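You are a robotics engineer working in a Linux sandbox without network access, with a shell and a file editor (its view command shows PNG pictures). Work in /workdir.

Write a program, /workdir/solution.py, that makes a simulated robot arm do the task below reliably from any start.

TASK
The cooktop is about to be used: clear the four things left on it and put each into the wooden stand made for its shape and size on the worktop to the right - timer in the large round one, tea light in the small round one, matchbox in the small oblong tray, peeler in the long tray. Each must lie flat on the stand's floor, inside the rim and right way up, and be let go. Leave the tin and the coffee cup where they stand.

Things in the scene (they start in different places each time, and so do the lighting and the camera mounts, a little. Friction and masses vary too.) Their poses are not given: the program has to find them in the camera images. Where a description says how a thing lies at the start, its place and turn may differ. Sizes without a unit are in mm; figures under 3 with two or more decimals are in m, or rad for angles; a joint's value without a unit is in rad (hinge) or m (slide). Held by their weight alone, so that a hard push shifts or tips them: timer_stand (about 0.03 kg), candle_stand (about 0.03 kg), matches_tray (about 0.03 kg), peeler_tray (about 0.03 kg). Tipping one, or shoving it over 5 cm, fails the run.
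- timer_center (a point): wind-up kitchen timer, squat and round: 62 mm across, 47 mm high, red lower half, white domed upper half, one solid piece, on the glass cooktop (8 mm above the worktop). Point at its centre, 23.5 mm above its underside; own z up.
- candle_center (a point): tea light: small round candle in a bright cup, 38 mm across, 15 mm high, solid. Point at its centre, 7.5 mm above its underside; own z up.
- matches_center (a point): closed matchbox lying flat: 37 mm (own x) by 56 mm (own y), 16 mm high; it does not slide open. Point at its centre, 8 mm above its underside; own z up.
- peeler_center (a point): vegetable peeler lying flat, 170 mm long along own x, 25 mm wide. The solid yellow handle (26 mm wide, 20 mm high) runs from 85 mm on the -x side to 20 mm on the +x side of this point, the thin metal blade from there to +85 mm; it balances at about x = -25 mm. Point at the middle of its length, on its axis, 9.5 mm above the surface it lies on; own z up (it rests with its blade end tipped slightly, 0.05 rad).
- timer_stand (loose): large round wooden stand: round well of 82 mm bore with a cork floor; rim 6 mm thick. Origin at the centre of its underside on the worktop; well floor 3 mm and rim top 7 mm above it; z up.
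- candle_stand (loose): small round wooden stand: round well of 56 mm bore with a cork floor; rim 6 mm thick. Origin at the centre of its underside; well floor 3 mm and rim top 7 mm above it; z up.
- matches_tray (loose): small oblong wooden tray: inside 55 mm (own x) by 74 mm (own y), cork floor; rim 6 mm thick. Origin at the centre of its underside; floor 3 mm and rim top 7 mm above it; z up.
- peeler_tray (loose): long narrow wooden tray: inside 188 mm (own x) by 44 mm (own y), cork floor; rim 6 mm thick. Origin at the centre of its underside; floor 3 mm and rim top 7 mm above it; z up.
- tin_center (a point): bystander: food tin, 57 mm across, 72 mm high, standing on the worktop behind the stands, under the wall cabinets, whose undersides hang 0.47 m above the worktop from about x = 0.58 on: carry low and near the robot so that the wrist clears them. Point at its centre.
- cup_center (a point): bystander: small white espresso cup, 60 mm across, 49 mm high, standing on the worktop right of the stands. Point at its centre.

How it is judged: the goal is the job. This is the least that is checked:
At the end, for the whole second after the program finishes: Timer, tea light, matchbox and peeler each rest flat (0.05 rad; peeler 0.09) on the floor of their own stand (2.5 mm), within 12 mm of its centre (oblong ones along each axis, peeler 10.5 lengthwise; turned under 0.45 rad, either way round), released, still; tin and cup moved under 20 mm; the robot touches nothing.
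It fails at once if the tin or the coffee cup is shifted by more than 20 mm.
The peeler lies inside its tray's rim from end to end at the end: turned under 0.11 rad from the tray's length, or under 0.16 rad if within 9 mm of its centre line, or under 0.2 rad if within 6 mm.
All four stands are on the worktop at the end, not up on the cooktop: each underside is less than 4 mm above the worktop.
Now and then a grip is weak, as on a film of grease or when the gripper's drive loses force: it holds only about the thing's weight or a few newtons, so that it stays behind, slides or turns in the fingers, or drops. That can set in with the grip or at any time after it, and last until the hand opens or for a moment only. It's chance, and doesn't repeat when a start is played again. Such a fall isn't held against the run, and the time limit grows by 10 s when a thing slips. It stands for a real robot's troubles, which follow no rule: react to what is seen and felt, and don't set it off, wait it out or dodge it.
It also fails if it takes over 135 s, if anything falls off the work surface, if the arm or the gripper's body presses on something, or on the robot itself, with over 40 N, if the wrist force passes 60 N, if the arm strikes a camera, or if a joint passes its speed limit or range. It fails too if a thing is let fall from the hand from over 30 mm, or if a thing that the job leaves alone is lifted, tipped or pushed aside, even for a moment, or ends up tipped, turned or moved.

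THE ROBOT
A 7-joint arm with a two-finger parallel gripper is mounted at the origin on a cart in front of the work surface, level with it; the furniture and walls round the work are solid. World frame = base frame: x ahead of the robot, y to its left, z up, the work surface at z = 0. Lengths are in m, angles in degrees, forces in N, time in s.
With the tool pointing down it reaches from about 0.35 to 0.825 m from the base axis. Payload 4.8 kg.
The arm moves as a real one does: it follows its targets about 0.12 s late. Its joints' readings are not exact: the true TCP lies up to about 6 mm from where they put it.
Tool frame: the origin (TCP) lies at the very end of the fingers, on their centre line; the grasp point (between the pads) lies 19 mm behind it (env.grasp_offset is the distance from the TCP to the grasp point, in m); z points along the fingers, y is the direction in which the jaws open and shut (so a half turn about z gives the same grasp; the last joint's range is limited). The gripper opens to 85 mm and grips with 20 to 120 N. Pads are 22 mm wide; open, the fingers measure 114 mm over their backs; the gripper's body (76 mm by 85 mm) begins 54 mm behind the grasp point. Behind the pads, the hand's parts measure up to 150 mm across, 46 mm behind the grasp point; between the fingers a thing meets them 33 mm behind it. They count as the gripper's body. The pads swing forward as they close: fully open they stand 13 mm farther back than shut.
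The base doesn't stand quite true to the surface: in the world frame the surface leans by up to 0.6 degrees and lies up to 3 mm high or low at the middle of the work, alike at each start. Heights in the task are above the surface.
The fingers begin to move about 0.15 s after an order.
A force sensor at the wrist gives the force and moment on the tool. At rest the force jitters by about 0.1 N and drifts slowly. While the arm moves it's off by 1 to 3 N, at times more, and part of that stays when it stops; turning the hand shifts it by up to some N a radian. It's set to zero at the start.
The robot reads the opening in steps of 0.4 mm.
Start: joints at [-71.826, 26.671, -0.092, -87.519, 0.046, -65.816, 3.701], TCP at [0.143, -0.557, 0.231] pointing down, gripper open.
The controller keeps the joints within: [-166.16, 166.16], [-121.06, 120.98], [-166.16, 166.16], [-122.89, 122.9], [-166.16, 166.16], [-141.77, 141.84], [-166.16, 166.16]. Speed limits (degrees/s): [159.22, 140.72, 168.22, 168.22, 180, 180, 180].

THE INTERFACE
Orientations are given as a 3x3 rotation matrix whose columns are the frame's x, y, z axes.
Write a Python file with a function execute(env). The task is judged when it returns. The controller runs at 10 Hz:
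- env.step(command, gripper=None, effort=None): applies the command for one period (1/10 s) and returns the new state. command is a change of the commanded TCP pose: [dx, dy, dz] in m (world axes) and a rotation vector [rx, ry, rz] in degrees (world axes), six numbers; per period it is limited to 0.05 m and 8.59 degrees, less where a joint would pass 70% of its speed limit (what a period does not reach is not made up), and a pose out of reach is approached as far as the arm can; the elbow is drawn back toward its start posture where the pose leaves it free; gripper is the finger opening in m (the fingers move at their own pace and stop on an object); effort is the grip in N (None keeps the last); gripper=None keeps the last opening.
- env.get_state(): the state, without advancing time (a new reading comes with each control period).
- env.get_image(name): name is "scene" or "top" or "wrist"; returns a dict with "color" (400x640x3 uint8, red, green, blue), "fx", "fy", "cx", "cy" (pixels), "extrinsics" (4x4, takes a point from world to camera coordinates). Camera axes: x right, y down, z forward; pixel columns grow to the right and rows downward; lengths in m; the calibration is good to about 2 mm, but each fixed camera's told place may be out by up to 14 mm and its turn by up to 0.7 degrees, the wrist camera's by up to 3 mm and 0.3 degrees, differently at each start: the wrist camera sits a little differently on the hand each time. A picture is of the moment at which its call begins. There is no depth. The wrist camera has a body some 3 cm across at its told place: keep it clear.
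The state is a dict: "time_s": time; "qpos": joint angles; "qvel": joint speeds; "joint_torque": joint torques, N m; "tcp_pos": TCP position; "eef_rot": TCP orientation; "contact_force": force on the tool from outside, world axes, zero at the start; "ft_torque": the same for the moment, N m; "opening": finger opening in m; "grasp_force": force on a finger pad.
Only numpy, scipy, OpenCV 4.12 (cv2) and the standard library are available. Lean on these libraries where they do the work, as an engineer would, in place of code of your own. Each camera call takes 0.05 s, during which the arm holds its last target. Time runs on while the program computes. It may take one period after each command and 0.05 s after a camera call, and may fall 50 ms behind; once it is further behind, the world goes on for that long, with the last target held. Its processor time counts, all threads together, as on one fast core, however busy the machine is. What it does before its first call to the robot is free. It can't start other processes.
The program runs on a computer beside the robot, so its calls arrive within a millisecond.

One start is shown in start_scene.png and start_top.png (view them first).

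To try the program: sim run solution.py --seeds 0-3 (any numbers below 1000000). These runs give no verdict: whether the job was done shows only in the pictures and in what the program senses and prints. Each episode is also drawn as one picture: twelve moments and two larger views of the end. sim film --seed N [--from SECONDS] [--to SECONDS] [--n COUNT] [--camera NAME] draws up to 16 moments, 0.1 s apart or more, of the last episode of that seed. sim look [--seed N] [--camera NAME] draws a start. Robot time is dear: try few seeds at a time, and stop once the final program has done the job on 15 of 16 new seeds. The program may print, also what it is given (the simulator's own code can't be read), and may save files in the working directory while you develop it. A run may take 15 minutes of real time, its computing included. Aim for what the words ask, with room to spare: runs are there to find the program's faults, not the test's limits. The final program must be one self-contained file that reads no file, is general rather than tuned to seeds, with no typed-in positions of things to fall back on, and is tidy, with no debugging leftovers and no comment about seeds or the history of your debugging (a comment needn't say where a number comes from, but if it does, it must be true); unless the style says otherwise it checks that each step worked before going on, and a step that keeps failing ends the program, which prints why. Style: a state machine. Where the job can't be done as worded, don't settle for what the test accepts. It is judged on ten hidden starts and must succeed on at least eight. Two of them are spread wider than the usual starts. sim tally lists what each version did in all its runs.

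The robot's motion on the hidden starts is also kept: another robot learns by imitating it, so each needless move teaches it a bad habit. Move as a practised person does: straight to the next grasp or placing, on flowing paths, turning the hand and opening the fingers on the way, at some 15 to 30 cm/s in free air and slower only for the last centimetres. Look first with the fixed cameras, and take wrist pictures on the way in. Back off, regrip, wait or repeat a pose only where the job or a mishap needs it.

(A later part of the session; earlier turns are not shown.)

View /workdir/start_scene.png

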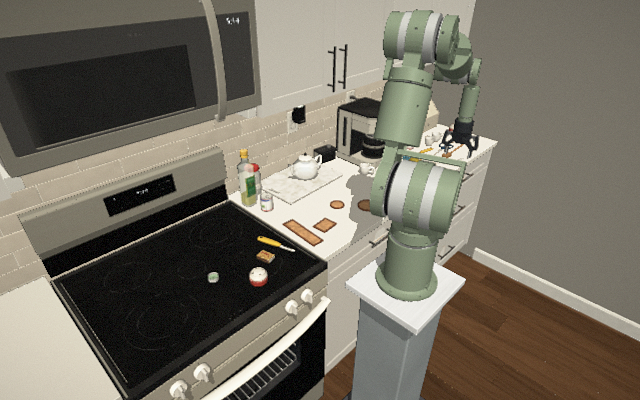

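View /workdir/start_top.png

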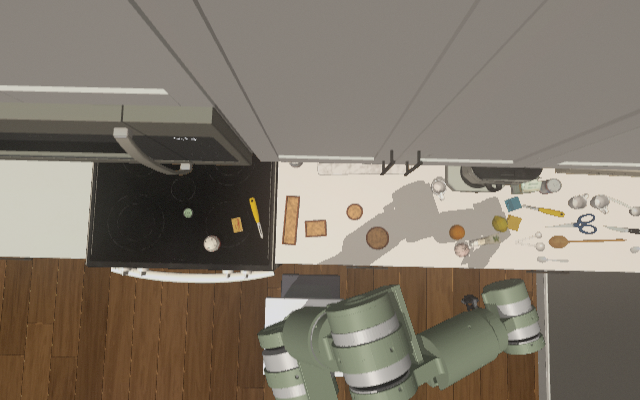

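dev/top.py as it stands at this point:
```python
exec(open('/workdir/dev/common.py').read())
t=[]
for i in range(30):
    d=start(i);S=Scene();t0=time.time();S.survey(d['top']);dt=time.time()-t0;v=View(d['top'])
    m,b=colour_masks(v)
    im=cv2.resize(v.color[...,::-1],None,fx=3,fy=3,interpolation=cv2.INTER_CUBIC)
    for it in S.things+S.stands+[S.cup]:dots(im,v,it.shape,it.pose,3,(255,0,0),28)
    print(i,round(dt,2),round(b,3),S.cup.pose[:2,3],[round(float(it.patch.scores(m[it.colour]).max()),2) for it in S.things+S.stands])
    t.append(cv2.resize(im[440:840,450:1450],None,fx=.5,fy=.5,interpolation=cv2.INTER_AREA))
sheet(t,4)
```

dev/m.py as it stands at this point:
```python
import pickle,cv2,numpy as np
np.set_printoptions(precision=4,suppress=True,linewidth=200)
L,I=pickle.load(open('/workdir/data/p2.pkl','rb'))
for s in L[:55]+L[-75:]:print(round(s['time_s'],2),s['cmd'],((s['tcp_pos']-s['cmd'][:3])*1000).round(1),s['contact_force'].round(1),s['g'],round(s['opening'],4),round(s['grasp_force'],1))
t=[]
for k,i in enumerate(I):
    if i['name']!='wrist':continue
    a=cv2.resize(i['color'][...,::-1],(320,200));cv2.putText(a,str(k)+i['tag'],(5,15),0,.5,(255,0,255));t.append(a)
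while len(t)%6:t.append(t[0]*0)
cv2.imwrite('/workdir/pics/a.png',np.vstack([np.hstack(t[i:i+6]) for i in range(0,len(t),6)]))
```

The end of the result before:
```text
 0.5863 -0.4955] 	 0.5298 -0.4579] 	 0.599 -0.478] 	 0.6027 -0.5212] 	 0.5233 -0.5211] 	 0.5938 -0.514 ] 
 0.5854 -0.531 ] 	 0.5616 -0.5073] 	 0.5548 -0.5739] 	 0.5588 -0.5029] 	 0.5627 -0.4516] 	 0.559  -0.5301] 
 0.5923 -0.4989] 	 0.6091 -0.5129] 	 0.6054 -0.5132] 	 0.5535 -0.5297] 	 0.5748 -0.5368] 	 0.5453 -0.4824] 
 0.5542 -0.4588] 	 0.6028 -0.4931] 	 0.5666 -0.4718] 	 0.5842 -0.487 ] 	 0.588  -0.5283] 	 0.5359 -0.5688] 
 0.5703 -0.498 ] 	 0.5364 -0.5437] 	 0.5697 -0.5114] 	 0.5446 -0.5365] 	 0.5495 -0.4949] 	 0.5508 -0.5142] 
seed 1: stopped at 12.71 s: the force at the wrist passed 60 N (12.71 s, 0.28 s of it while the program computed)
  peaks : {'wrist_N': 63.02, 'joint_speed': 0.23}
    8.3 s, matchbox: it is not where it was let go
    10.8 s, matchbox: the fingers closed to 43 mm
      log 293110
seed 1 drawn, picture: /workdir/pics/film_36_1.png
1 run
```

```bash
cd /workdir; cat > dev/show.py <<'E'
import sys
exec(open('/workdir/dev/common.py').read())
L=pickle.load(open('/workdir/data/run/%s.pkl'%sys.argv[1],'rb'));t0,t1=float(sys.argv[2]),float(sys.argv[3]);mode=sys.argv[4] if len(sys.argv)>4 else 'sfi'
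SH={'?':pads_shape()}
for th in make_things():SH[th.name]=th.shape;SH[th.stand.name]=th.stand.shape
ev=[]
if 's' in mode:
  for s in L['steps']:
    if t0<=s['time_s']<=t1:ev.append((s['time_s'],'%5.2f %-8s %s yaw %.0f err %s F %s op %.1f/%.0f gf %.1f'%(s['time_s'],s['phase'],(s['spot'][:3]*1000).round(1),np.degrees(s['spot'][3]),((s['tcp_pos']-s['spot'][:3])*1000).round(1),s['contact_force'].round(1),s['opening']*1000,s['g']*1000,s['grasp_force'])))
t=[]
for k,c in enumerate(L['shots']):
    tt=c['state']['time_s']
    if c['name']!='wrist' or not t0<=tt<=t1:continue
    v=View(c);v.hide_hand(pose_of(c['state']['tcp_pos'],c['state']['eef_rot']),c['state']['opening']);im=v.color[...,::-1].copy()
    for f in L['fits']:
        if f['shot']==k:
            v.pos=f['cam'];dots(im,v,SH[f['name']],f['pose'],1,(255,0,255) if f['support']>.7 else (0,0,255),16)
            if 'f' in mode:ev.append((tt+.001,'        %.2f fit %-16s %s d %s seen %.2f sup %.2f sig %s'%(tt,f['name'],(f['pose'][:3,3]*1000).round(1),(difference(f['pose'],f['prior'])*1000).round(1),f['seen'],f['support'],(f['sig'][:3]*1000).round(1))))
    cv2.putText(im,'%.2f %s'%(tt,c['phase']),(5,20),0,.7,(0,255,0),2);t.append(im)
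for e in sorted(ev,key=lambda e:e[0]):print(e[1])
if 'i' in mode:
    if len(t)>12:t=[t[i] for i in np.linspace(0,len(t)-1,12).round().astype(int)]
    sheet(t,3)
E
python3 dev/show.py 293110 0 13 sf; python3 dev/show.py 293110 4 13 i
```

View /workdir/pics/a.png

```text
        0.00 fit ?                [ 143.7 -555.5  230.6] d [ 1.1  1.  -0.   0.  -0.   0. ] seen 1.00 sup 1.00 sig [0.1 0.1 0.2]
        0.00 fit matchbox stand   [ 452.3 -308.4   -7.7] d [  8.3 -24.4  -7.7  -1.    0.   24.2] seen 0.69 sup 1.00 sig [1.7 2.1 2.4]
        0.00 fit timer stand      [ 354.4 -400.4   -8.4] d [  6.4 -24.4  -8.4   0.1  -0.4  -0. ] seen 1.00 sup 1.00 sig [0.8 1.  1.6]
 0.25 reach    [ 145.7 -554.1  230.2] yaw -75 err [-3.1 -2.4  0.4] F [ 0.   0.1 -0.3] op 85.2/59 gf 0.0
 0.35 reach    [ 153.4 -548.   229.3] yaw -75 err [-8.4 -8.5  2.4] F [-0.4 -0.1  0.5] op 79.8/59 gf 0.0
 0.45 reach    [ 166.6 -537.1  227.2] yaw -74 err [-14.1 -14.9   4.1] F [-0.8 -0.4  0.5] op 66.1/59 gf 0.0
 0.55 reach    [ 184.8 -521.6  223.7] yaw -72 err [-19.7 -18.1   4.6] F [-0.2  1.   0.7] op 59.0/59 gf 0.0
 0.65 reach    [ 205.8 -502.6  219.2] yaw -70 err [-21.9 -20.6   5.6] F [-0.1  0.2 -1.1] op 59.0/59 gf 0.0
        0.65 fit matchbox stand   [ 452.9 -307.9   -8.9] d [ 0.6  0.5 -1.2 -0.1  0.2  1.9] seen 0.96 sup 1.00 sig [1.  1.3 1.6]
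 0.80 reach    [ 226.6 -482.7  214. ] yaw -67 err [-17.1 -17.8   7.4] F [-0.5 -0.6  0.4] op 59.0/59 gf 0.0
 0.90 reach    [ 246.5 -462.4  208.9] yaw -64 err [-20.3 -23.3   8.5] F [-0.1  0.2  0.3] op 59.0/59 gf 0.0
 1.00 reach    [ 265.7 -441.5  203.7] yaw -61 err [-20.1 -23.9   7.7] F [ 0.2 -0.3  1.1] op 59.0/59 gf 0.0
 1.10 reach    [ 284.  -420.   198.4] yaw -57 err [-19.1 -23.8   7.6] F [-0.8  0.5 -0.3] op 59.0/59 gf 0.0
 1.20 reach    [ 301.7 -397.8  192.9] yaw -53 err [-18.  -24.5   8.1] F [ 0.5  0.4 -0.5] op 59.0/59 gf 0.0
        1.20 fit matchbox stand   [ 452.5 -309.7   -8.5] d [-0.4 -1.7  0.4 -0.3  0.  -0.1] seen 1.00 sup 1.00 sig [0.5 0.7 1.3]
 1.35 reach    [ 318.2 -375.8  187.6] yaw -50 err [-13.5 -19.2   7.5] F [-0.   0.4  0.5] op 59.0/59 gf 0.0
 1.45 reach    [ 334.  -352.6  182. ] yaw -45 err [-15.8 -25.7   8.7] F [ 1.6  0.9 -0.4] op 59.0/59 gf 0.0
 1.55 reach    [ 349.  -328.8  176.2] yaw -41 err [-15.5 -26.9   8.3] F [0.3 1.4 0.1] op 59.0/59 gf 0.0
 1.65 reach    [ 362.9 -304.3  170.4] yaw -37 err [-14.4 -26.9   8.2] F [-0.2  2.4 -0.5] op 59.0/59 gf 0.0
 1.75 reach    [ 375.8 -279.2  164.5] yaw -32 err [-13.2 -27.4   8.6] F [ 0.1  1.3 -0.7] op 59.0/59 gf 0.0
        1.75 fit peeler stand     [489.6 -47.1  -8.4] d [-2.1  6.1  0.   0.4 -0.7 30.4] seen 0.60 sup 1.00 sig [0.5 2.6 2.9]
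        1.75 fit matchbox stand   [ 452.3 -311.7   -6.4] d [-0.2 -2.   2.1 -0.8  0.4  0.5] seen 1.00 sup 1.00 sig [0.2 0.2 1. ]
        1.75 fit tea light stand  [422.1  47.3  -7.5] d [-1.6  8.5  1.   0.7 -0.2 -0. ] seen 0.70 sup 1.00 sig [0.4 2.9 2.5]
 1.90 reach    [ 386.7 -249.2  159. ] yaw -28 err [ -8.9 -26.    7.1] F [0.9 0.8 1.1] op 59.0/59 gf 0.0
 2.00 reach    [ 397.2 -221.9  153.2] yaw -23 err [-10.1 -31.1   8.1] F [ 0.6  0.9 -0.4] op 59.0/59 gf 0.0
 2.10 reach    [ 406.8 -195.   147.1] yaw -19 err [ -9.8 -30.2   8.6] F [ 0.6  1.6 -0.4] op 59.0/59 gf 0.0
 2.20 reach    [ 415.4 -168.1  141. ] yaw -14 err [ -8.7 -29.6   9.2] F [ 1.9  2.5 -1.3] op 59.0/59 gf 0.0
 2.30 reach    [ 422.9 -141.   134.9] yaw -10 err [ -7.1 -29.9  10.1] F [1.9 1.9 0.3] op 59.0/59 gf 0.0
        2.30 fit matchbox stand   [ 453.2 -312.8   -5.9] d [ 0.8 -1.1  0.4  0.4 -0.4  0.3] seen 1.00 sup 0.98 sig [0.2 0.5 0.9]
 2.45 reach    [ 429.3 -113.6  128.8] yaw -6 err [ -4.1 -24.4  10.6] F [0.4 0.4 0.3] op 59.0/59 gf 0.0
 2.55 reach    [434.6 -86.  122.6] yaw -2 err [ -3.3 -30.8  12.7] F [ 0.7  1.6 -0.5] op 59.0/59 gf 0.0
 2.65 reach    [438.8 -58.2 116.4] yaw 2 err [ -2.2 -31.7  13. ] F [1.3 2.  1.1] op 59.0/59 gf 0.0
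 2.75 reach    [441.9 -30.2 110.3] yaw 5 err [ -1.3 -31.3  12.6] F [0.6 1.5 1.5] op 59.0/59 gf 0.0
 2.85 reach    [444.   -2.2 104.1] yaw 8 err [ -0.3 -31.   12.3] F [1.1 1.6 0. ] op 59.0/59 gf 0.0
 3.00 reach    [445.   25.9  97.9] yaw 11 err [  0.6 -24.2  10.4] F [-0.5  1.2 -0.4] op 59.0/59 gf 0.0
 3.10 reach    [445.1  54.   91.8] yaw 14 err [  2.1 -29.3  11.9] F [ 0.6  1.3 -0.3] op 59.0/59 gf 0.0
 3.20 reach    [444.2  82.2  85.6] yaw 16 err [  2.3 -29.8  12.2] F [ 2.   2.1 -1.1] op 59.0/59 gf 0.0
 3.30 reach    [442.5 110.2  79.4] yaw 18 err [  0.6 -29.9  11.2] F [ 0.5  2.9 -0.6] op 59.0/59 gf 0.0
 3.40 reach    [439.9 138.2  73.1] yaw 18 err [ -2.3 -30.4   9.7] F [ 0.5  1.4 -0.1] op 59.0/59 gf 0.0
        3.40 fit matchbox         [433.9 201.7   7.2] d [ 3.6 -3.5  6.8  1.7  0.9  8.9] seen 1.00 sup 0.91 sig [0.4 0.2 0.8]
 3.55 reach    [439.1 163.   68.6] yaw 18 err [ -6.2 -21.4   5.8] F [-0.1  2.6 -1. ] op 59.0/59 gf 0.0
 3.65 reach    [436.7 183.   56.8] yaw 18 err [ -3.4 -22.2  13.7] F [ 0.4  2.2 -0.8] op 59.0/59 gf 0.0
        3.65 fit matchbox         [433.6 202.1   6.7] d [-0.2  0.4 -0.5 -0.1 -0.3 -0.8] seen 0.90 sup 1.00 sig [0.3 0.1 0.7]
        3.65 fit timer            [475.9 296.1   6.6] d [-0.8 -6.6  1.7 -1.1 -1.  -0. ] seen 0.88 sup 0.90 sig [0.2 0.2 0.4]
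 3.80 reach    [434.8 195.5  43.7] yaw 18 err [ -3.1 -10.1  15.5] F [0.9 2.7 0.2] op 59.0/59 gf 0.0
 3.90 reach    [433.8 201.   32.1] yaw 18 err [-3.6 -6.  16.6] F [-0.6  2.8 -0.1] op 59.0/59 gf 0.0
        3.90 fit matchbox         [433.9 202.4   6.3] d [ 0.3  0.3 -0.4  0.2 -2.1 -1. ] seen 1.00 sup 0.93 sig [0.3 0.2 0.5]
 4.05 reach    [433.8 202.3  22.8] yaw 18 err [-3.8 -1.6  9.7] F [0.3 3.2 0. ] op 59.0/59 gf 0.0
 4.15 reach    [433.9 202.4  16.2] yaw 18 err [-1.9 -1.1  7.8] F [0.6 2.3 0.3] op 59.0/59 gf 0.0
        4.15 fit matchbox         [434.1 202.5   6.3] d [ 0.1  0.1  0.  -0.1 -1.5 -0.4] seen 1.00 sup 0.90 sig [0.2 0.2 0.4]
 4.30 reach    [434.  202.5  13.1] yaw 18 err [-0.7 -2.7  2.6] F [ 0.6  2.4 -0.2] op 59.0/59 gf 0.0
 4.40 reach    [434.  202.5  10.5] yaw 18 err [-0.2 -1.6  3.1] F [-0.1  2.6  0.2] op 59.0/59 gf 0.0
 4.50 grip     [434.  202.5  10.5] yaw 18 err [ 0.7 -0.9  2.3] F [0.4 2.2 0. ] op 59.0/0 gf 0.0
 4.60 grip     [434.  202.5  10.5] yaw 18 err [ 0.8 -0.6  1.7] F [ 0.4  2.1 -0.2] op 53.2/0 gf 0.0
 4.70 grip     [434.  202.5  10.5] yaw 18 err [ 0.7 -0.3  1.5] F [0.7 1.2 1.3] op 38.3/0 gf 1.3
 4.80 grip     [434.  202.5  10.5] yaw 18 err [ 1.  -0.2  1.6] F [-1.6  1.6  7.6] op 37.9/0 gf 19.7
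        4.80 fit matchbox         [434.5 202.1   6.3] d [ 0.3  0.  -0.  -0.3 -0.4  3. ] seen 0.54 sup 0.82 sig [0.3 0.2 0.4]
 4.95 carry    [434.  202.5  14.1] yaw 18 err [ 1.3  0.1 -1.8] F [ 0.2  1.9 -0.3] op 37.9/0 gf 20.1
 5.05 carry    [434.1 199.5  22.3] yaw 18 err [ 0.2  2.7 -9.3] F [-0.1  2.7 -0.7] op 37.9/0 gf 20.1
 5.15 carry    [434.7 185.2  26.1] yaw 17 err [-2.3 13.3 -8.9] F [-0.1  2.8 -0.4] op 37.9/0 gf 20.1
 5.25 carry    [435.5 163.6  28. ] yaw 15 err [ 2.1 26.8 -3. ] F [ 0.4  4.5 -1.6] op 37.9/0 gf 20.1
 5.35 carry    [436.5 135.9  28.3] yaw 11 err [ 5.3 33.7  3. ] F [0.6 1.6 0.4] op 37.9/0 gf 20.1
        5.35 fit matchbox         [441.1 169.4  24.8] d [-0.3 -0.1 -0.6 -0.2  3.9 -2.1] seen 0.56 sup 1.00 sig [0.4 0.3 0.6]
 5.50 carry    [437.6 107.3  27.6] yaw 7 err [ 2.3 25.3  4.9] F [ 0.3  1.8 -0. ] op 37.9/0 gf 20.1
 5.60 carry    [438.7  78.7  25.5] yaw 3 err [ 1.6 31.4  6. ] F [ 0.2  4.  -1.2] op 37.9/0 gf 20.1
 5.70 carry    [439.8  50.1  23.9] yaw -2 err [ 2.4 32.   7.1] F [-0.2  1.6 -1.2] op 37.9/0 gf 20.2
 5.80 carry    [440.9  21.4  23.4] yaw -7 err [ 2.1 31.2  6.2] F [ 1.3  2.  -1. ] op 37.9/0 gf 20.2
 5.90 carry    [442.   -7.3  23.4] yaw -13 err [-1.5 30.5  4.3] F [-0.2  2.5 -0.8] op 37.9/0 gf 20.1
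        5.90 fit matchbox         [439.2  23.1  20.4] d [-0.7 -0.1 -1.4  1.8  9.4 -3.9] seen 0.56 sup 0.99 sig [0.4 0.2 0.6]
 6.05 carry    [443.1 -36.   23.2] yaw -18 err [-5.5 23.6  2.3] F [0.9 0.9 0.5] op 37.9/0 gf 20.1
 6.15 carry    [444.1 -64.6  22.8] yaw -24 err [-3.7 30.5  2.8] F [ 1.4  2.8 -0.6] op 37.9/0 gf 20.2
 6.25 carry    [445.2 -93.3  22.4] yaw -29 err [-3.  31.4  3.5] F [0.8 2.8 0.7] op 37.9/0 gf 20.2
 6.35 carry    [ 446.3 -122.    21.8] yaw -34 err [-3.2 30.9  3.8] F [-0.3  1.3 -1. ] op 37.9/0 gf 20.2
 6.45 carry    [ 447.4 -150.6   20.6] yaw -39 err [-3.5 30.8  4.2] F [ 1.4  1.  -1.3] op 37.9/0 gf 20.2
        6.45 fit matchbox         [ 442.8 -119.4   17.7] d [-0.7  0.2 -1.3  5.1  8.1 -5.7] seen 0.57 sup 0.96 sig [0.4 0.2 0.6]
 6.60 carry    [ 448.5 -179.3   20.8] yaw -43 err [-3.9 24.4  2.1] F [ 0.4  1.4 -1.3] op 37.9/0 gf 20.2
 6.70 carry    [ 449.6 -207.8   23.3] yaw -47 err [-5.  31.5 -0.3] F [-1.4 -0.7  0.1] op 37.9/0 gf 20.2
 6.80 carry    [ 450.6 -236.5   24.8] yaw -50 err [-4.3 32.3  0.4] F [-0.1  1.8 -2.1] op 37.9/0 gf 20.2
        6.80 fit matchbox         [ 446.9 -204.3   20.4] d [  1.   -0.5   1.  -16.7 -12.7   2.5] seen 0.52 sup 0.77 sig [0.7 0.4 1. ]
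        6.80 fit matchbox stand   [ 453.4 -312.3   -5.3] d [ 0.2  0.5  0.6 -0.3  0.8  0.7] seen 0.68 sup 0.99 sig [0.3 0.2 0.6]
 6.95 carry    [ 451.8 -263.5   25.4] yaw -53 err [-3.6 23.3  1.8] F [-0.8  1.5  0. ] op 37.9/0 gf 20.2
 7.05 carry    [ 452.7 -284.5   24.6] yaw -53 err [-4.9 23.5  3.3] F [ 1.2  0.8 -0.8] op 37.9/0 gf 20.2
        7.05 fit matchbox         [ 448.5 -261.2   23.2] d [  1.1  -0.6   1.2 -18.6 -12.4   1.3] seen 0.54 sup 0.91 sig [0.4 0.3 0.7]
        7.05 fit matchbox stand   [ 453.5 -312.    -5.1] d [ 0.1  0.2  0.2  0.9 -0.4  0.3] seen 0.81 sup 0.95 sig [0.2 0.1 0.4]
 7.20 carry    [ 453.3 -299.2   22.8] yaw -53 err [-4.3 11.2  4.5] F [-0.3  0.4 -0.7] op 37.9/0 gf 20.2
 7.30 carry    [ 453.7 -309.3   19.9] yaw -53 err [-2.7 11.   5.3] F [ 0.3 -0.2 -0.8] op 37.9/0 gf 20.2
        7.30 fit matchbox         [ 451.8 -298.6   20.7] d [  1.1  -0.7   1.3 -21.3 -13.8  -0.5] seen 0.54 sup 0.88 sig [0.4 0.4 0.8]
        7.30 fit matchbox stand   [ 453.1 -311.7   -5.1] d [-0.3  0.3  0.  -0.3 -0.2  0.4] seen 0.59 sup 0.97 sig [0.2 0.1 0.5]
 7.45 carry    [ 453.6 -312.2   13.9] yaw -53 err [-0.   2.6  6.4] F [0.7 0.4 0.3] op 37.9/0 gf 20.2
 7.55 carry    [ 453.6 -312.2    8.6] yaw -53 err [-1.9  1.5  6.7] F [-0.7  0.5 -0.5] op 37.9/0 gf 20.1
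        7.55 fit matchbox         [ 452.8 -311.4   11.7] d [  1.6  -1.1   2.2 -28.  -21.6   0.2] seen 0.54 sup 0.95 sig [0.4 0.3 0.7]
        7.55 fit matchbox stand   [ 453.1 -311.6   -5.2] d [-0.1  0.2 -0.1 -0.1 -0.   0.1] seen 0.49 sup 1.00 sig [0.2 0.1 0.5]
 7.70 carry    [ 452.4 -311.2    4.8] yaw -53 err [ 1.5 -0.4  4.1] F [ 0.5  0.5 -0.3] op 37.9/0 gf 20.1
 7.80 set_down [ 452.4 -311.2    4. ] yaw -53 err [ 3.8 -1.6  3.2] F [0.4 0.5 0.3] op 37.9/0 gf 20.2
 7.90 set_down [ 452.4 -311.2    3.2] yaw -53 err [ 3.8 -1.7  2.9] F [ 0.6  0.5 -0.1] op 37.9/0 gf 20.2
 8.00 set_down [ 452.4 -311.2    2.4] yaw -53 err [ 1.9 -1.   2.2] F [1.5 0.3 4.9] op 37.9/0 gf 20.7
 8.10 release  [ 452.4 -311.2    3.9] yaw -53 err [ 1.9 -1.1  0.2] F [ 4.2  7.3 44.5] op 37.9/54 gf 24.9
 8.20 release  [ 452.4 -311.2    3.9] yaw -53 err [ 1.5 -1.  -0.3] F [1.8 0.2 1.4] op 43.8/54 gf 0.0
 8.30 release  [ 452.4 -311.2    3.9] yaw -53 err [-0.1 -0.2 -1.3] F [0.2 0.6 0.6] op 54.0/54 gf 0.0
        8.30 fit matchbox         [ 450.5 -314.6   -1.2] d [-4.9 -1.6  0.9 -1.4 -2.1  0.3] seen 1.00 sup 0.68 sig [0.5 0.3 0.7]
        8.30 fit matchbox stand   [ 453.  -311.5   -5.3] d [-0.1  0.  -0.2 -0.4 -0.   0.5] seen 0.63 sup 0.99 sig [0.2 0.1 0.3]
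 8.45 search   [ 452.4 -311.2    3.9] yaw -53 err [-1.3  0.3 -1.8] F [ 0.5  0.6 -0.1] op 54.0/59 gf 0.0
 8.55 search   [ 452.4 -311.2    3.9] yaw -53 err [-0.6 -0.2 -0.8] F [0.3 0.8 0.3] op 58.6/59 gf 0.0
 8.65 search   [ 452.4 -311.2    7. ] yaw -53 err [ 0.  -0.5 -2.6] F [ 0.2  0.8 -0. ] op 59.0/59 gf 0.0
 8.75 search   [ 452.4 -311.2   15.4] yaw -53 err [ 1.2 -1.4 -8.1] F [ 1.4  0.4 -0.4] op 59.0/59 gf 0.0
 8.85 search   [ 452.4 -311.2   26.8] yaw -53 err [ -0.2  -0.5 -12.8] F [ 0.6  0.2 -0.2] op 59.0/59 gf 0.0
 8.95 search   [ 452.4 -311.2   38.3] yaw -53 err [ -1.1   0.2 -13.3] F [-0.   0.8 -0.9] op 59.0/59 gf 0.0
 9.05 search   [ 452.4 -311.2   46.7] yaw -53 err [-1.3  0.5 -9.1] F [ 1.4  0.7 -0.2] op 59.0/59 gf 0.0
 9.15 search   [ 452.4 -311.2   49.8] yaw -53 err [-1.4  0.4 -2.2] F [0.7 0.5 1.2] op 59.0/59 gf 0.0
        9.15 fit matchbox         [ 442.7 -300.5    0.1] d [ 1.4 -1.5  5.3 23.1  7.7 23.7] seen 1.00 sup 0.71 sig [0.6 0.4 0.9]
        9.15 fit matchbox         [ 442.5 -311.8  -12.8] d [-4.2  2.2 -7.6 31.3 51.1 16.7] seen 1.00 sup 0.71 sig [0.5 0.5 1.1]
        9.15 fit matchbox         [ 442.6 -300.5   -0. ] d [ 1.3 -1.5  5.2 19.2  7.4 24.6] seen 1.00 sup 0.70 sig [0.6 0.4 0.9]
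        9.15 fit matchbox         [ 442.4 -311.8  -12.9] d [-4.2  2.3 -7.7 30.8 51.1 17.1] seen 1.00 sup 0.73 sig [0.5 0.5 1.1]
        9.15 fit matchbox         [ 439.  -316.3   -9.9] d [ -1.8  -0.4  -4.7 -85.7 -30.9  50.9] seen 1.00 sup 0.67 sig [0.7 0.4 1.3]
        9.15 fit matchbox         [ 437.3 -310.4   -8.1] d [ -1.5  -0.2  -2.9 -91.8  85.2  -2.7] seen 1.00 sup 0.51 sig [0.8 0.7 1.4]
        9.15 fit matchbox         [ 439.  -316.3   -9.8] d [ -1.8  -0.4  -4.6 -86.8 -30.8  51.1] seen 1.00 sup 0.67 sig [0.7 0.4 1.3]
        9.15 fit matchbox         [ 437.6 -310.5   -7.7] d [ -1.2  -0.3  -2.4 -97.3  79.4   1.3] seen 1.00 sup 0.48 sig [0.8 0.7 1.4]
        9.15 fit matchbox         [ 467.2 -332.2    0.2] d [  0.6  -1.    5.4 123.5  73.4  27.1] seen 1.00 sup 0.77 sig [0.6 0.3 1.1]
        9.15 fit matchbox         [ 467.3 -332.1    0.4] d [  -0.    -0.2    5.6  122.    77.8 -130.3] seen 1.00 sup 0.77 sig [0.6 0.3 1.1]
        9.15 fit matchbox         [ 467.2 -332.2    0.3] d [  0.6  -1.    5.5 124.1  72.5  26.8] seen 1.00 sup 0.77 sig [0.6 0.3 1.1]
        9.15 fit matchbox         [ 467.3 -332.1    0.3] d [  -0.    -0.2    5.5  121.5   78.2 -130.4] seen 1.00 sup 0.77 sig [0.6 0.3 1.1]
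        9.15 fit matchbox stand   [ 452.8 -311.7   -5.5] d [-0.2 -0.2 -0.1 -0.1  0.   4.2] seen 0.54 sup 0.99 sig [0.4 0.4 0.8]
        9.15 fit timer stand      [ 354.8 -403.7   -6.8] d [ 0.4 -3.4  1.6  0.1  1.6 -0. ] seen 0.61 sup 0.97 sig [0.6 0.2 0.8]
 9.47 reach    [ 453.4 -312.7   52. ] yaw -53 err [-0.9  0.6  0.7] F [ 0.4  0.7 -0.2] op 59.0/78 gf 0.0
 9.57 reach    [ 458.4 -319.7   54. ] yaw -52 err [-5.2  6.8 -1.1] F [0.3 1.9 0.5] op 64.9/78 gf 0.0
        9.57 fit matchbox         [ 467.7 -332.1    1.6] d [  0.5   0.1   1.4  27.3 -10.1  -4.9] seen 1.00 sup 0.73 sig [0.2 0.2 0.7]
        9.57 fit matchbox stand   [ 452.8 -311.7   -5.4] d [-0.  -0.   0.1 -0.1  0.  -0.6] seen 0.59 sup 1.00 sig [0.3 0.3 0.6]
 9.72 reach    [ 464.1 -327.5   50.9] yaw -52 err [-4.   6.5  4. ] F [0.7 0.5 0.3] op 77.8/78 gf 0.0
 9.82 reach    [ 467.2 -331.9   38.2] yaw -52 err [-2.3  4.  14.4] F [1.4 0.5 1.4] op 77.8/78 gf 0.0
        9.82 fit matchbox         [ 467.7 -332.1    1.3] d [-0.  -0.  -0.3  1.6  2.9 -2.2] seen 1.00 sup 0.57 sig [0.2 0.2 0.6]
        9.82 fit matchbox stand   [ 452.7 -311.7   -5.4] d [-0.1 -0.  -0.  -0.1  0.1  0. ] seen 0.58 sup 0.86 sig [0.3 0.3 0.6]
 9.97 reach    [ 468.1 -333.    25.8] yaw -52 err [-1.7  1.  11.4] F [ 0.3  0.5 -0.2] op 77.8/78 gf 0.0
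10.07 reach    [ 468.1 -333.1   16.7] yaw -52 err [-1.3  0.   8.8] F [1.2 0.5 0. ] op 77.8/78 gf 0.0
        10.07 fit matchbox         [ 467.5 -331.9    0.3] d [-0.2  0.2 -1.3  4.5  0.6 -2.2] seen 1.00 sup 0.57 sig [0.3 0.2 0.6]
        10.07 fit matchbox stand   [ 452.7 -311.5   -5.5] d [-0.   0.2 -0.1 -0.2 -0.2  0.4] seen 0.52 sup 0.87 sig [0.3 0.4 0.5]
10.22 reach    [ 468.1 -333.1   10.2] yaw -52 err [ 0.6 -0.6  4.6] F [ 0.6  0.5 -0.3] op 77.8/78 gf 0.0
10.32 reach    [ 468.1 -333.1    5.4] yaw -52 err [ 3.2 -2.1  6.8] F [ 1.1 -0.   0.6] op 77.8/78 gf 0.0
10.43 reach    [ 468.1 -333.1    2.8] yaw -52 err [ 3.4 -2.2  6.4] F [0.7 0.5 0.5] op 77.8/78 gf 0.0
10.53 grip     [ 468.1 -333.1    2.8] yaw -52 err [ 1.7 -1.2  3. ] F [ 0.5  0.5 -0.1] op 77.8/0 gf 0.0
10.62 grip     [ 468.1 -333.1    2.8] yaw -52 err [ 0.5 -0.6  1.1] F [ 1.   0.5 -0.8] op 72.3/0 gf 0.0
10.72 grip     [ 468.1 -333.1    2.8] yaw -52 err [ 0.3 -0.6  0.7] F [ 0.7  0.5 -0.2] op 58.3/0 gf 0.0
10.82 grip     [ 468.1 -333.1    2.8] yaw -52 err [ 0.2 -0.5  0.4] F [0.7 0.8 0.1] op 43.0/0 gf 0.0
10.93 search   [ 468.1 -333.1    2.8] yaw -52 err [ 0.1 -0.5  0.3] F [ 0.4  4.1 20.8] op 37.5/78 gf 20.8
11.03 search   [ 468.1 -333.1    2.8] yaw -52 err [ 0.1 -0.5  0. ] F [1.2 0.4 0.6] op 43.4/78 gf 0.0
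11.12 search   [ 468.1 -333.1    6. ] yaw -52 err [-0.5 -0.1 -3.6] F [ 0.9  0.7 -0.2] op 58.3/78 gf 0.0
11.22 search   [ 468.1 -333.1   14.6] yaw -52 err [ -0.4  -0.4 -11.3] F [ 1.   0.2 -0.7] op 72.3/78 gf 0.0
11.32 search   [ 468.1 -333.1   26.4] yaw -52 err [ -2.2   0.7 -16.6] F [ 0.2  1.8 -0.7] op 77.8/78 gf 0.0
11.43 search   [ 468.1 -333.1   38.3] yaw -52 err [ -2.6   1.1 -15.9] F [ 0.5  0.4 -1.3] op 77.8/78 gf 0.0
11.53 search   [ 468.1 -333.1   46.9] yaw -52 err [ -2.2   1.  -10.1] F [ 0.8 -0.4 -0.3] op 77.8/78 gf 0.0
11.62 search   [ 468.1 -333.1   50.1] yaw -52 err [-1.3  0.5 -1.7] F [0.1 0.2 0.4] op 77.8/78 gf 0.0
        11.62 fit matchbox         [ 471.4 -329.4   -1.6] d [  1.8  -1.6   3.4 -82.  -40.7  35.4] seen 1.00 sup 0.72 sig [0.5 0.3 0.8]
        11.62 fit matchbox         [ 437.1 -307.7  -18.6] d [ -8.2   4.  -13.7 -53.4   8.   28.1] seen 1.00 sup 0.80 sig [0.7 0.6 1.3]
        11.62 fit matchbox         [ 471.4 -329.4   -1.6] d [  1.8  -1.6   3.4 -82.  -40.8  35.4] seen 1.00 sup 0.72 sig [0.5 0.3 0.8]
        11.62 fit matchbox         [ 437.1 -307.7  -18.6] d [ -8.2   4.  -13.6 -54.4   7.2  28. ] seen 1.00 sup 0.80 sig [0.7 0.6 1.3]
        11.62 fit matchbox stand   [ 452.5 -311.6   -5.7] d [-0.2 -0.  -0.2 -0.2 -0.1 -2.8] seen 0.84 sup 0.98 sig [0.2 0.2 0.5]
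        11.62 fit timer stand      [ 354.9 -403.6   -6.5] d [ 0.1  0.1  0.3  0.1  1.1 -0.1] seen 0.42 sup 0.90 sig [0.7 0.3 1. ]
11.83 reach    [ 466.2 -331.5   52. ] yaw -52 err [ 2.7 -2.6  2.3] F [ 0.3  0.5 -0.1] op 77.8/59 gf 0.0
11.93 reach    [ 458.7 -325.2   53.8] yaw -52 err [ 9.8 -8.6  0.3] F [ 1.6 -0.3  0.5] op 72.3/59 gf 0.0
        11.93 fit matchbox         [ 436.5 -307.4  -20. ] d [-0.7  0.3 -1.4  4.3  3.   1.5] seen 1.00 sup 0.82 sig [0.6 0.5 1.1]
        11.93 fit matchbox stand   [ 452.5 -311.6   -5.7] d [-0.  -0.1  0.  -0.1  0.1  0. ] seen 0.84 sup 0.98 sig [0.2 0.2 0.4]
12.08 reach    [ 448.1 -316.6   52.3] yaw -52 err [ 9.8 -9.8 -1. ] F [ 1.5  0.5 -1.1] op 59.0/59 gf 0.0
12.18 reach    [ 441.4 -311.1   40.4] yaw -52 err [ 7.6 -9.2  9.5] F [0.1 0.8 0.8] op 59.0/59 gf 0.0
        12.18 fit matchbox         [ 437.8 -308.8  -20. ] d [ 1.3 -1.4  0.  -6.3 -0.6  2.5] seen 1.00 sup 0.68 sig [0.5 0.4 0.9]
        12.18 fit matchbox stand   [ 452.7 -311.7   -5.8] d [ 0.1 -0.  -0.  -0.2 -0.2  0.2] seen 0.71 sup 0.99 sig [0.2 0.2 0.4]
12.33 reach    [ 438.2 -308.4   26.5] yaw -52 err [ 3.4 -4.  16.4] F [0.8 0.3 0.6] op 59.0/59 gf 0.0
12.43 reach    [ 437.  -307.5   16.4] yaw -52 err [ 4.8 -4.4 18.4] F [ 0.7 -0.1  1.3] op 59.0/59 gf 0.0
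        12.43 fit matchbox         [ 438.5 -309.2  -19.4] d [  2.   -1.8   0.6 -18.   -2.9   6. ] seen 1.00 sup 0.66 sig [0.5 0.4 0.9]
        12.43 fit matchbox stand   [ 452.9 -311.7   -5.6] d [ 0.3 -0.   0.2 -0.1 -0.3  0. ] seen 0.71 sup 1.00 sig [0.1 0.1 0.4]
12.58 reach    [ 436.6 -307.1    9.2] yaw -52 err [-0.5 -1.7  7.8] F [ 0.6  1.5 -0.2] op 59.0/59 gf 0.0
12.68 reach    [ 436.5 -307.1    4. ] yaw -52 err [-1.7 -1.2  4.9] F [ 5.5 16.  65.8] op 59.0/59 gf 32.8
```

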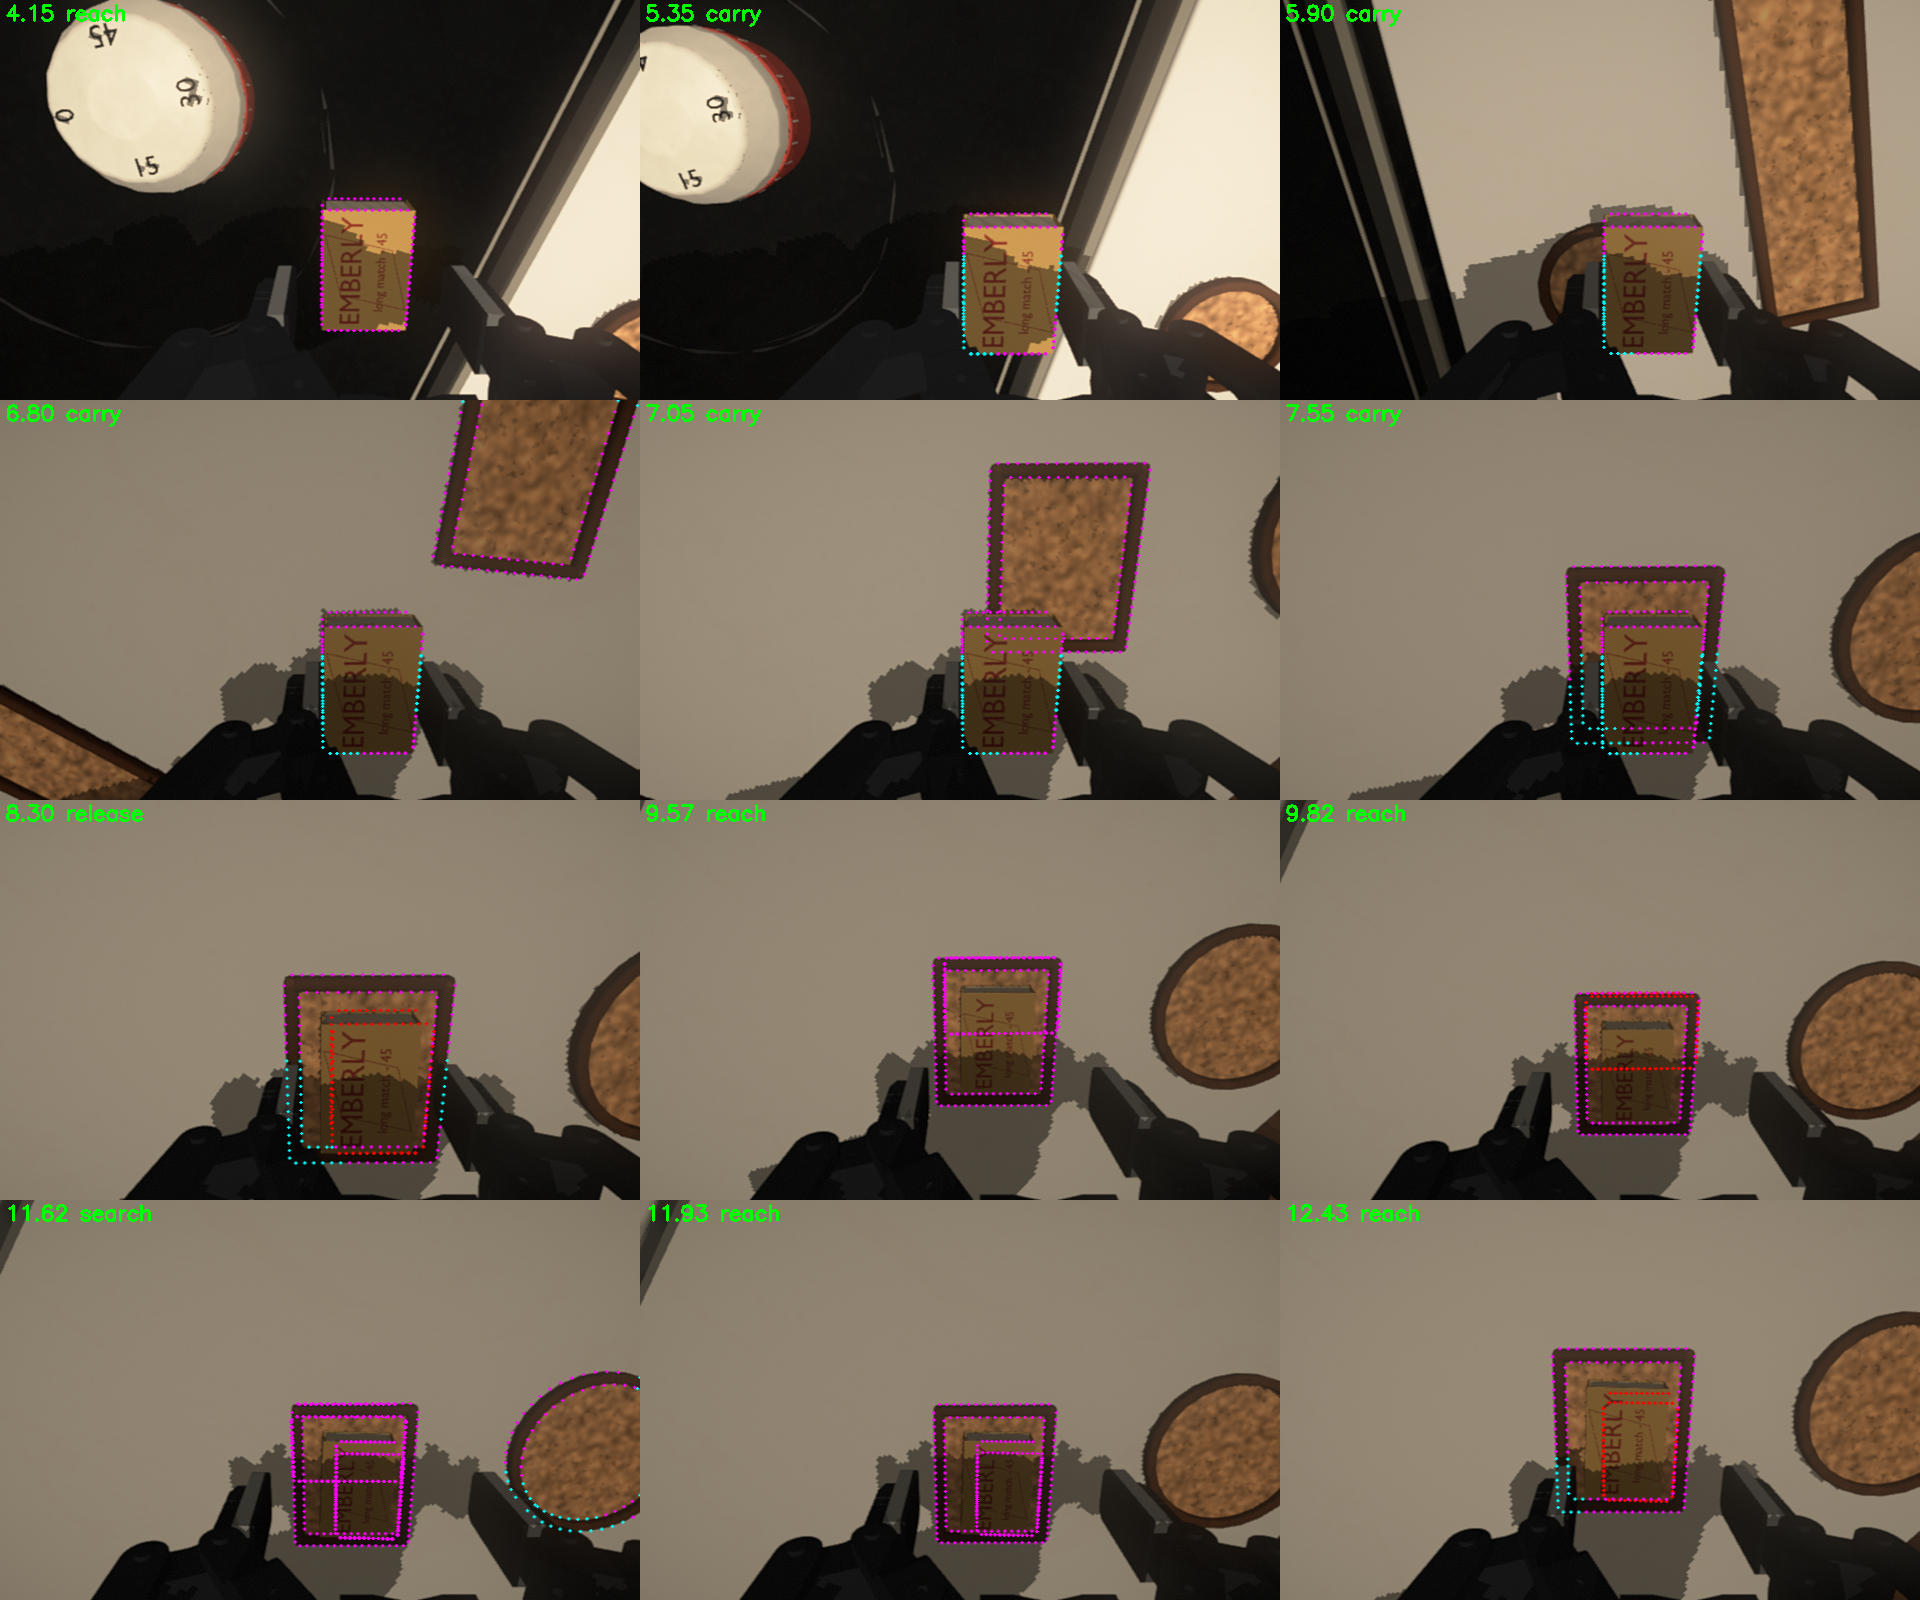

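```bash
cd /workdir; cat > dev/hue.py <<'E'
exec(open('/workdir/dev/common.py').read())
L=pickle.load(open('/workdir/data/run/293110.pkl','rb'));_,I=pickle.load(open('/workdir/data/p2.pkl','rb'))
S=[c for c in L['shots'] if round(c['state']['time_s'],2) in(4.15,5.9,8.3,9.15)]+[I[17],I[44],I[36]]
t=[]
for c in S:
    im=cv2.GaussianBlur(c['color'].astype(np.float32),(3,3),.8);r,g,b=cv2.split(im)
    f=(g-(0.42*r+0.58*b))/(r+g+b+30)
    f2=cv2.morphologyEx(f,cv2.MORPH_CLOSE,np.ones((9,9),np.uint8))
    t+=[c['color'][...,::-1]]+[cv2.cvtColor(np.clip(128+a*1500,0,255).astype(np.uint8),cv2.COLOR_GRAY2BGR) for a in(f,f2)]
sheet([cv2.resize(a,None,fx=.8,fy=.8) for a in t],3)
E
python3 dev/hue.py
```

View /workdir/pics/a.png

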